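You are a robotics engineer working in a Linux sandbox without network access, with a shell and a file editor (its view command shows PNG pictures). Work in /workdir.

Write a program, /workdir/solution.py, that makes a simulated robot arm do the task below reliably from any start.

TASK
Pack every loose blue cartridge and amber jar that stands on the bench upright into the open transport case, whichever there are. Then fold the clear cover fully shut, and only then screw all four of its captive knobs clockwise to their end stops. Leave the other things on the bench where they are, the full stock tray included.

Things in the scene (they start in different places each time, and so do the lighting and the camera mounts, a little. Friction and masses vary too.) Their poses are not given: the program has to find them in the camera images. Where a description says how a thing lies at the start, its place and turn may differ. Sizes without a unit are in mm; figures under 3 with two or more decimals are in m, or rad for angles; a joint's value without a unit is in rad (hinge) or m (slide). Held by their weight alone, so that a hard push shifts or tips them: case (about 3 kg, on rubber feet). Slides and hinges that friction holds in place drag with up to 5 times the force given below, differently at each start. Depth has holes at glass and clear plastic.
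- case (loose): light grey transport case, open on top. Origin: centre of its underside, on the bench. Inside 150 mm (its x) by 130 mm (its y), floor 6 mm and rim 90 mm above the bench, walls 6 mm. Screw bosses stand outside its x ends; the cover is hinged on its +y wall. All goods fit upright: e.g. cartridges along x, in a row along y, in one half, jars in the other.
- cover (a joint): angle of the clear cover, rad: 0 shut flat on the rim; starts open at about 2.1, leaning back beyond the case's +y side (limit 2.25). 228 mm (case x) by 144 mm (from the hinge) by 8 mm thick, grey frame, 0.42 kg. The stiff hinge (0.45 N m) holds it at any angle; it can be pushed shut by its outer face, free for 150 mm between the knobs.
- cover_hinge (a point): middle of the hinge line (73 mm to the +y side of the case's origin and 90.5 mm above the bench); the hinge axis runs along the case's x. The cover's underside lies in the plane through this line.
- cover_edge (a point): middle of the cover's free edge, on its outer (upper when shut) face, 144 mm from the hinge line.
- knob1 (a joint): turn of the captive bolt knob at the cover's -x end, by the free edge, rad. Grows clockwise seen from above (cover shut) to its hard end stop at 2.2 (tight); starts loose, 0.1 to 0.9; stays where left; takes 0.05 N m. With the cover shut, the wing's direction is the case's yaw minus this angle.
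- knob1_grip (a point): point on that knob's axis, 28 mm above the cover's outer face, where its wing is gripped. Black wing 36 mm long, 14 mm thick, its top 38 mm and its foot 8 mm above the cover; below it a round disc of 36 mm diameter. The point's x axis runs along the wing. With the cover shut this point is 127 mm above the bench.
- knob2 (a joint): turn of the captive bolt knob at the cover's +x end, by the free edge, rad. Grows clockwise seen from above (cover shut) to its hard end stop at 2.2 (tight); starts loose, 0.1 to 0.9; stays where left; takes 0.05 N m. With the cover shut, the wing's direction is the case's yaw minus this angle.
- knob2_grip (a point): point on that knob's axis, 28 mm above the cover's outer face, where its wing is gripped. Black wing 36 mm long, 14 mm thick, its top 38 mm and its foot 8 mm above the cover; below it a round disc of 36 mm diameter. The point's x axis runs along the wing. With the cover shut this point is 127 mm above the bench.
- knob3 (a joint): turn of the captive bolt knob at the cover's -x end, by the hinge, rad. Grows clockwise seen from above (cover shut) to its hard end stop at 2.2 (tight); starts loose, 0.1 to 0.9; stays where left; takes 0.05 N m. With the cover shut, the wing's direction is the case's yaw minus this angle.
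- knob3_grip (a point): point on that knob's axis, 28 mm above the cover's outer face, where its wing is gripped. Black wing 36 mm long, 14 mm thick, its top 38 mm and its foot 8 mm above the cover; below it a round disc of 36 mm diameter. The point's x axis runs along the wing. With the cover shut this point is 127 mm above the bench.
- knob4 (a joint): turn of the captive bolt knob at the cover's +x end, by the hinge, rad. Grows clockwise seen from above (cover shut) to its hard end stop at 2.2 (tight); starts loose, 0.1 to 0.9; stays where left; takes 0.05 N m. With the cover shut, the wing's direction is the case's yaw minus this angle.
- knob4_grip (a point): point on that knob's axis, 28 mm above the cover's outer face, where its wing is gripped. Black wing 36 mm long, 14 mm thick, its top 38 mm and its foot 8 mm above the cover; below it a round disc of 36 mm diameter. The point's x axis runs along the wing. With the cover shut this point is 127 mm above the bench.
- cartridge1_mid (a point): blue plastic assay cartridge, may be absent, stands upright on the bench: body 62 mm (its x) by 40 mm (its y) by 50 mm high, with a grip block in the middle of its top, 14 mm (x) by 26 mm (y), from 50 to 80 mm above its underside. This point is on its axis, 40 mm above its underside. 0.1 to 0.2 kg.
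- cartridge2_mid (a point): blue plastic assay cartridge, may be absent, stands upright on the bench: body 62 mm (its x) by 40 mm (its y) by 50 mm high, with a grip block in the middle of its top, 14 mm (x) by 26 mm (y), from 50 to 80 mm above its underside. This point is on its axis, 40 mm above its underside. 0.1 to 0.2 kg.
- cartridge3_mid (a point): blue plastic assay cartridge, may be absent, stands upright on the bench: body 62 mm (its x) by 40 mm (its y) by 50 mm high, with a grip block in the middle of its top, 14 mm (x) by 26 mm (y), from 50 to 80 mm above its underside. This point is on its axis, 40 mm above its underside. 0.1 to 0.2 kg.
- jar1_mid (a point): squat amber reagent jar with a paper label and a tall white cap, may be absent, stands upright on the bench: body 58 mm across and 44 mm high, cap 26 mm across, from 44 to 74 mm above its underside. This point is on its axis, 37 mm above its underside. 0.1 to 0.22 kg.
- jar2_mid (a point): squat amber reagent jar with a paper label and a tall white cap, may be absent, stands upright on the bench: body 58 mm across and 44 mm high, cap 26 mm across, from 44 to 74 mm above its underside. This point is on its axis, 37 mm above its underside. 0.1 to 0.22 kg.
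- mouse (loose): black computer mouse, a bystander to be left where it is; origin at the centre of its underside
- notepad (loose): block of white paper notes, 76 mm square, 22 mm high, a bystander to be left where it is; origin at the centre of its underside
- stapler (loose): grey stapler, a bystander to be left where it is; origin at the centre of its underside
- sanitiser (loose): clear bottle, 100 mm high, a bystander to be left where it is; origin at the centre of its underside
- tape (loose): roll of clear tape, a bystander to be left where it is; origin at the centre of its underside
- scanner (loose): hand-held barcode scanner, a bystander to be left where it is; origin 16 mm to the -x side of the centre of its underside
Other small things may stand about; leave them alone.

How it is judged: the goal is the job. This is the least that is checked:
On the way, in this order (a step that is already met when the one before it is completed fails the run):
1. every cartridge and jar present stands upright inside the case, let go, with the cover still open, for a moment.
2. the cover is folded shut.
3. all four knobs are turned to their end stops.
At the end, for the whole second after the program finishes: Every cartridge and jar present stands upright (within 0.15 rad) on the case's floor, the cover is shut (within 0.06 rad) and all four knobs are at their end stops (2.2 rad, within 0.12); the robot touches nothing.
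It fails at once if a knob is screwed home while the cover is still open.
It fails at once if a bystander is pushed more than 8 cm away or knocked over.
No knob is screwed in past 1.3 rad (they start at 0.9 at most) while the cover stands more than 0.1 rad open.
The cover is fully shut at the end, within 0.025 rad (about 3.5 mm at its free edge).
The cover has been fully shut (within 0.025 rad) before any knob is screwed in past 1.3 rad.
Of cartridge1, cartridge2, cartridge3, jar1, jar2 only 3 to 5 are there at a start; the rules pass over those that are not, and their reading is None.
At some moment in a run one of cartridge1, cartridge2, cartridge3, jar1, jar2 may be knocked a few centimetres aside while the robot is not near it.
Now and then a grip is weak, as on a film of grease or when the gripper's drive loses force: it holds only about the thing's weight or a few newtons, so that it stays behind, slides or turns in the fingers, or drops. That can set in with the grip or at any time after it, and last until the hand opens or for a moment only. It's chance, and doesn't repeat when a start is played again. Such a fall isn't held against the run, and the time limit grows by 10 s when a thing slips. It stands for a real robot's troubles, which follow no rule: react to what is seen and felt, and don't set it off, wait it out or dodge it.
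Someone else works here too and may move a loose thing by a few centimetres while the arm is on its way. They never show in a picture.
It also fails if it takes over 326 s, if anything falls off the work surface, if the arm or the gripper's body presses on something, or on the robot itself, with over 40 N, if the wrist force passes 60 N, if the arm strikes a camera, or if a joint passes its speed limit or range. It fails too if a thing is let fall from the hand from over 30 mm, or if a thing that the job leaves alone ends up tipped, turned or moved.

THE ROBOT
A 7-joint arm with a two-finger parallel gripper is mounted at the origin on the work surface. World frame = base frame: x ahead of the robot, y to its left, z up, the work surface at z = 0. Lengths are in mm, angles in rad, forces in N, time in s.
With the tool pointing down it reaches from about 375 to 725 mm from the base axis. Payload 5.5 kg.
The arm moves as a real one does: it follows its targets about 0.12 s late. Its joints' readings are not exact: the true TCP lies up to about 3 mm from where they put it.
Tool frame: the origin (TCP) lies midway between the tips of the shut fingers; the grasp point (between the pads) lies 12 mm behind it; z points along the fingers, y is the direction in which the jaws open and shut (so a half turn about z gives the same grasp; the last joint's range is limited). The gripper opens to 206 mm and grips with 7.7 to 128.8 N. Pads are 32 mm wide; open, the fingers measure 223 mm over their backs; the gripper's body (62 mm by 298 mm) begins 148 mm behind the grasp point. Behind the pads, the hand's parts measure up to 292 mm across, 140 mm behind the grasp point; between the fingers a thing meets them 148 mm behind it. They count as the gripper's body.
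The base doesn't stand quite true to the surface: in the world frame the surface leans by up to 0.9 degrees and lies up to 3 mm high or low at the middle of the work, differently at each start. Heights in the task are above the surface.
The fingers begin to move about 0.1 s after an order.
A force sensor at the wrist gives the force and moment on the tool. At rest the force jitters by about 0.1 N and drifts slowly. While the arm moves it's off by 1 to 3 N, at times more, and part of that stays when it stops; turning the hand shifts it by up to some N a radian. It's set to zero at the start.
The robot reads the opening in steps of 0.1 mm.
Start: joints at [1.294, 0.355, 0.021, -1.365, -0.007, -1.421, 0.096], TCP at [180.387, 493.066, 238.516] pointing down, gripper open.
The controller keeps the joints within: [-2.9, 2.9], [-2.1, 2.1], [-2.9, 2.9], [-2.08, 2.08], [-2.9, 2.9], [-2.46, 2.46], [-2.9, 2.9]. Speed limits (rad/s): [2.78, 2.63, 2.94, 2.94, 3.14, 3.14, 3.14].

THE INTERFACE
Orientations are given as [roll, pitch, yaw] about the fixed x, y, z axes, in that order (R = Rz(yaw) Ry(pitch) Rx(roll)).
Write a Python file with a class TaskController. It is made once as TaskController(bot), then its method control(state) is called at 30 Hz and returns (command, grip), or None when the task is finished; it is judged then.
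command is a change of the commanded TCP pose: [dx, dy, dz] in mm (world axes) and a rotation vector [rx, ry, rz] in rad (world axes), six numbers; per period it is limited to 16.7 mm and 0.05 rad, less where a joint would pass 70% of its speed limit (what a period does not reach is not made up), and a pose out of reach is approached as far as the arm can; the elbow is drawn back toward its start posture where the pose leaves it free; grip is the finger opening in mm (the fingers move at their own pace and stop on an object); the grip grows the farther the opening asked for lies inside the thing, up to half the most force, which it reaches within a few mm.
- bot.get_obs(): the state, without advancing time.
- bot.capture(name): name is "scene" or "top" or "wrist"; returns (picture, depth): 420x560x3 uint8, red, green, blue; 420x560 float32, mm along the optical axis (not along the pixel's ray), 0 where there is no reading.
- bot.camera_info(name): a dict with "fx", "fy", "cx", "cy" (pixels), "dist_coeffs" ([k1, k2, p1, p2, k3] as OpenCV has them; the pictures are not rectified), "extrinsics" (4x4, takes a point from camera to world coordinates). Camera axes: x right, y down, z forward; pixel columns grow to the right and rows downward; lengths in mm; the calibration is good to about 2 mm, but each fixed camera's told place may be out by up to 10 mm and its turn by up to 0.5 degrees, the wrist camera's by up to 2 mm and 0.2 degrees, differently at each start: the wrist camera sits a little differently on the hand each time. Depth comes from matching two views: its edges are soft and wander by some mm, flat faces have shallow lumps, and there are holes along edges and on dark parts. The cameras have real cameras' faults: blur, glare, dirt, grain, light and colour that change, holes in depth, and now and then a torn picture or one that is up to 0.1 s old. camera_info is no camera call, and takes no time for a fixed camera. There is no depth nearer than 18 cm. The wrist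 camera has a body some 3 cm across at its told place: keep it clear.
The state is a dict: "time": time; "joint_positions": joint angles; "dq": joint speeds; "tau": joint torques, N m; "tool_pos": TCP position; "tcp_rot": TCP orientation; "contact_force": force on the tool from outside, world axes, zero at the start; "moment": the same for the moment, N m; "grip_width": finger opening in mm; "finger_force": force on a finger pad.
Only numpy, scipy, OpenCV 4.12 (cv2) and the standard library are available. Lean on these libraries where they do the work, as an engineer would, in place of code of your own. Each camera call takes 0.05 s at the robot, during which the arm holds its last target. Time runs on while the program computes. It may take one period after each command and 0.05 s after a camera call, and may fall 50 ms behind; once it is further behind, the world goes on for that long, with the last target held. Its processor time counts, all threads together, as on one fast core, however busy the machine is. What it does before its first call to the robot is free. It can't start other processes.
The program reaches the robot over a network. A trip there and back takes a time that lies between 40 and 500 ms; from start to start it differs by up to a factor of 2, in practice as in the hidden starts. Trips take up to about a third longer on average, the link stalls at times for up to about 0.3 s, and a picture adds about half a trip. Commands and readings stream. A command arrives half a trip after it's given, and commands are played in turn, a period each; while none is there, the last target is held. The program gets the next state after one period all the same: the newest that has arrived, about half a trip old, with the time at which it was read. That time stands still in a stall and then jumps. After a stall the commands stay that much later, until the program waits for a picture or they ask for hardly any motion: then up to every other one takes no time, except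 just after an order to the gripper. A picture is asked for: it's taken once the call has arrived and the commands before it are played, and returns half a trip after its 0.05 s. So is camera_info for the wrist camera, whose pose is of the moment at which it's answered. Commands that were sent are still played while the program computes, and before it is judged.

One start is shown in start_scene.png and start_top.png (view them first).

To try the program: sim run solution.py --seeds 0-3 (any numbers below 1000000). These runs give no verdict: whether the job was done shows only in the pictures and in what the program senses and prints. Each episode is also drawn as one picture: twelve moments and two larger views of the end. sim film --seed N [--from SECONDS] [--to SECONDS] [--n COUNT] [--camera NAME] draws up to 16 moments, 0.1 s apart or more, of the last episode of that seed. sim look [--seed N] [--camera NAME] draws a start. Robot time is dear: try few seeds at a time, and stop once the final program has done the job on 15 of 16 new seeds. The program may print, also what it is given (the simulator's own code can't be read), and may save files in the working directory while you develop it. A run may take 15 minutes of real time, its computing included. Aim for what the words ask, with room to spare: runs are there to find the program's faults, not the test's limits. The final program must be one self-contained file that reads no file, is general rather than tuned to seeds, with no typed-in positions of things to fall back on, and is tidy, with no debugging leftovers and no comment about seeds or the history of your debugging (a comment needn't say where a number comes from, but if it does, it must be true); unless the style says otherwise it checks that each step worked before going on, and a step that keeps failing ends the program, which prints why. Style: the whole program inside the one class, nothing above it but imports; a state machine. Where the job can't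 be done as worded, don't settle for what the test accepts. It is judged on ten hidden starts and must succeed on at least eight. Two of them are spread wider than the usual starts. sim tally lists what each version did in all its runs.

View /workdir/start_scene.png

View /workdir/start_top.png

```bash
cd /workdir; ls -la; sim --help; nproc; python3 -V
```

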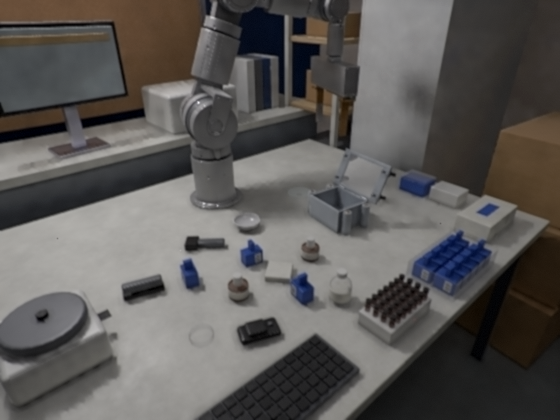

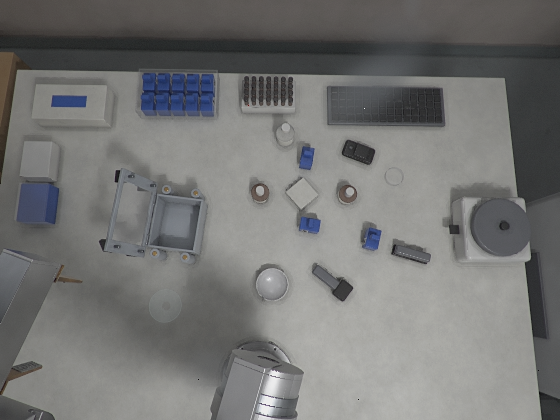

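```text
total 544
drwxr-xr-x  3 agent agent   4096 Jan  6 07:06 .
drwxr-xr-x 23 root  root    4096 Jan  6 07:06 ..
drwxr-xr-x  2 agent agent   4096 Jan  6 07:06 pics
-rw-r--r--  1 agent agent 257185 Jan  1  1970 start_scene.png
-rw-r--r--  1 agent agent 282868 Jan  1  1970 start_top.png
usage: sim [-h] {run,look,film,tally} ...

positional arguments:
  {run,look,film,tally}

options:
  -h, --help            show this help message and exit
4
Python 3.13.15
```

```bash
cd /workdir; for c in run look film tally; do sim $c --help; done; ls pics; python3 -c "import cv2,scipy,numpy;print(cv2.__version__,scipy.__version__,numpy.__version__)"; python3 -c "import matplotlib"; for s in 1 2 3 4 5 6; do sim look --seed $s --camera top; done; ls pics
```

```text
usage: sim run [-h] [--seeds SEEDS] [--film] program

positional arguments:
  program

options:
  -h, --help     show this help message and exit
  --seeds SEEDS
  --film
usage: sim look [-h] [--seed SEED] [--camera CAMERA]

options:
  -h, --help       show this help message and exit
  --seed SEED
  --camera CAMERA
usage: sim film [-h] [--seed SEED] [--from START] [--to STOP] [--n N]
                [--camera CAMERA]

options:
  -h, --help       show this help message and exit
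  --seed SEED
  --from START
  --to STOP
  --n N
  --camera CAMERA
usage: sim tally [-h] [program]

positional arguments:
  program

options:
  -h, --help  show this help message and exit
4.12.0 1.16.1 2.3.5
picture: /workdir/pics/look_1.png
picture: /workdir/pics/look_2.png
picture: /workdir/pics/look_3.png
picture: /workdir/pics/look_4.png
picture: /workdir/pics/look_5.png
picture: /workdir/pics/look_6.png
look_1.png
look_2.png
look_3.png
look_4.png
look_5.png
look_6.png
Traceback (most recent call last):
  File "<string>", line 1, in <module>
    import matplotlib
ModuleNotFoundError: No module named 'matplotlib'
```

```bash
cd /workdir; python3 -c "
import cv2,numpy as np
im=[cv2.imread(f'pics/look_{i}.png') for i in range(1,7)]
print(im[0].shape)
cv2.imwrite('pics/m.png',np.vstack([np.hstack(im[:3]),np.hstack(im[3:])]))"; sim look --seed 1 --camera wrist
```

View /workdir/pics/m.png

View /workdir/pics/look_1.png

```text
(420, 560, 3)
picture: /workdir/pics/look_7.png
```

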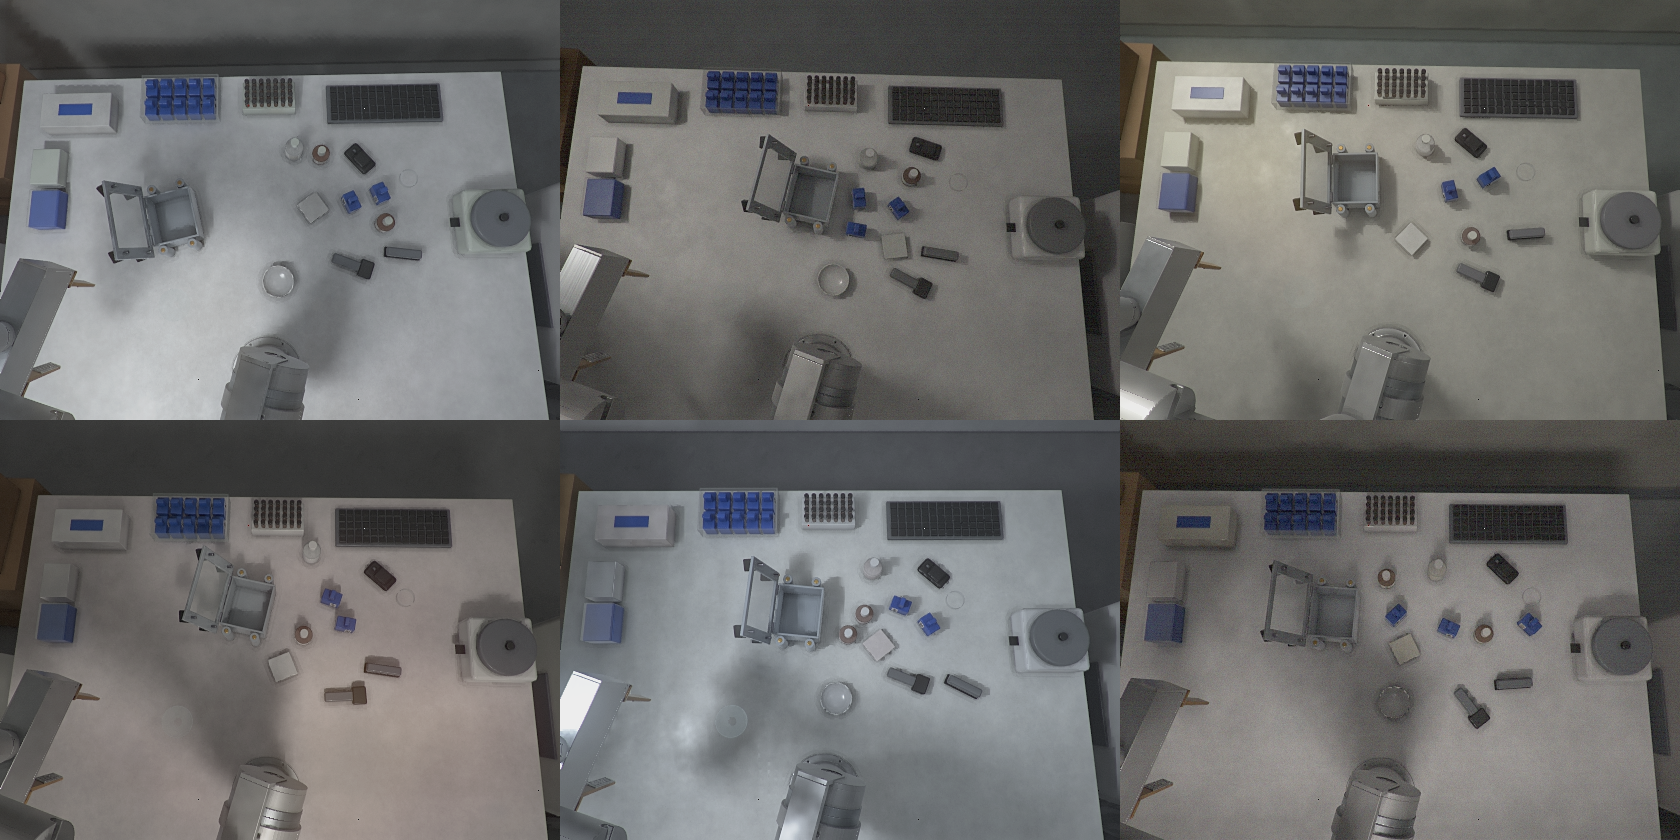

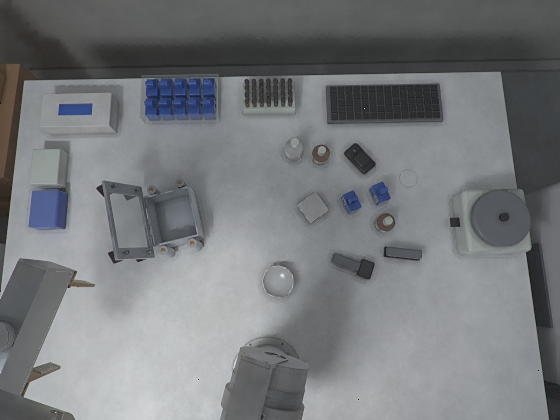

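```bash
cd /workdir; mkdir -p data; cat > probe.py <<'E'
import numpy as np, pickle, time
class TaskController:
    def __init__(s,bot):
        s.bot=bot; s.g=s.run()
    def control(s,st):
        s.st=st
        return next(s.g,None)
    def run(s):
        np.set_printoptions(precision=3,suppress=True)
        print(s.st)
        d={}
        for n in ['top','scene','wrist']:
            d[n]=(s.bot.capture(n),s.bot.camera_info(n)); print(n,d[n][1], s.bot.get_obs()['time'])
        d['st']=s.st
        pickle.dump(d,open(f'data/start_{int(time.time()*1000)}.pkl','wb'))
        yield np.zeros(6),200
E
sim run probe.py --seeds 1; ls data
```

View /workdir/pics/look_7.png

```text
seed 1: ran (1.77 s)
  peaks (forces smoothed over 0.04 s; joint_speed as a share of its limit): {'wrist_N': 0.14, 'joint_speed': 0.0}
  printed:
    {'time': 0.0, 'joint_positions': array([ 1.295,  0.355,  0.021, -1.366, -0.007, -1.421,  0.095]), 'dq': array([-0.001, -0.   ,  0.002,  0.002,  0.001,  0.001,  0.001]), 'tau': array([ -1.069, -63.525,  -3.862,  38.006,  -2.562,   0.08 ,   0.054]), 'tool_pos': array([180.215, 492.699, 238.101]), 'tcp_rot': array([-3.142,  0.001,  1.22 ]), 'contact_force': array([0., 0., 0.]), 'moment': array([ 0.004, -0.01 ,  0.003]), 'finger_force': 0.0, 'grip_width': 205.653}
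    top {'fx': 403.21750000000003, 'fy': 403.21750000000003, 'cx': 279.5, 'cy': 209.5, 'dist_coeffs': array([-0.,  0.,  0.,  0.,  0.]), 'extrinsics': array([[  -0.02 ,   -0.984,    0.18 ,  263.213],
           [  -1.   ,    0.021,    0.003,  -38.671],
           [  -0.006,   -0.179,   -0.984, 1313.167],
           [   0.   ,    0.   ,    0.   ,    1.   ]])} 0.1
    scene {'fx': 374.24333333333334, 'fy': 374.24333333333334, 'cx': 279.5, 'cy': 209.5, 'dist_coeffs': array([-0.05,  0.06,  0.  ,  0.  ,  0.  ]), 'extrinsics': array([[   0.67 ,    0.337,   -0.661, 1264.227],
           [   0.742,   -0.303,    0.598, -748.76 ],
           [   0.001,   -0.891,   -0.454,  677.388],
           [   0.   ,    0.   ,    0.   ,    1.   ]])} 0.2167
    wrist {'fx': 381.19374999999997, 'fy': 380.71250000000003, 'cx': 281.60875000000004, 'cy': 210.9, 'dist_coeffs': array([-0.054,  0.059, -0.001, -0.   , -0.02 ]), 'extrinsics': array([[  0.939,  -0.339,  -0.063, 212.582],
           [ -0.344,  -0.923,  -0.173, 554.119],
           [  0.   ,   0.184,  -0.983, 495.453],
           [  0.   ,   0.   ,   0.   ,   1.   ]])} 0.3917
seed 1 drawn, picture: /workdir/pics/film_1_1.png
1 run
start_1799219273348.pkl
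```

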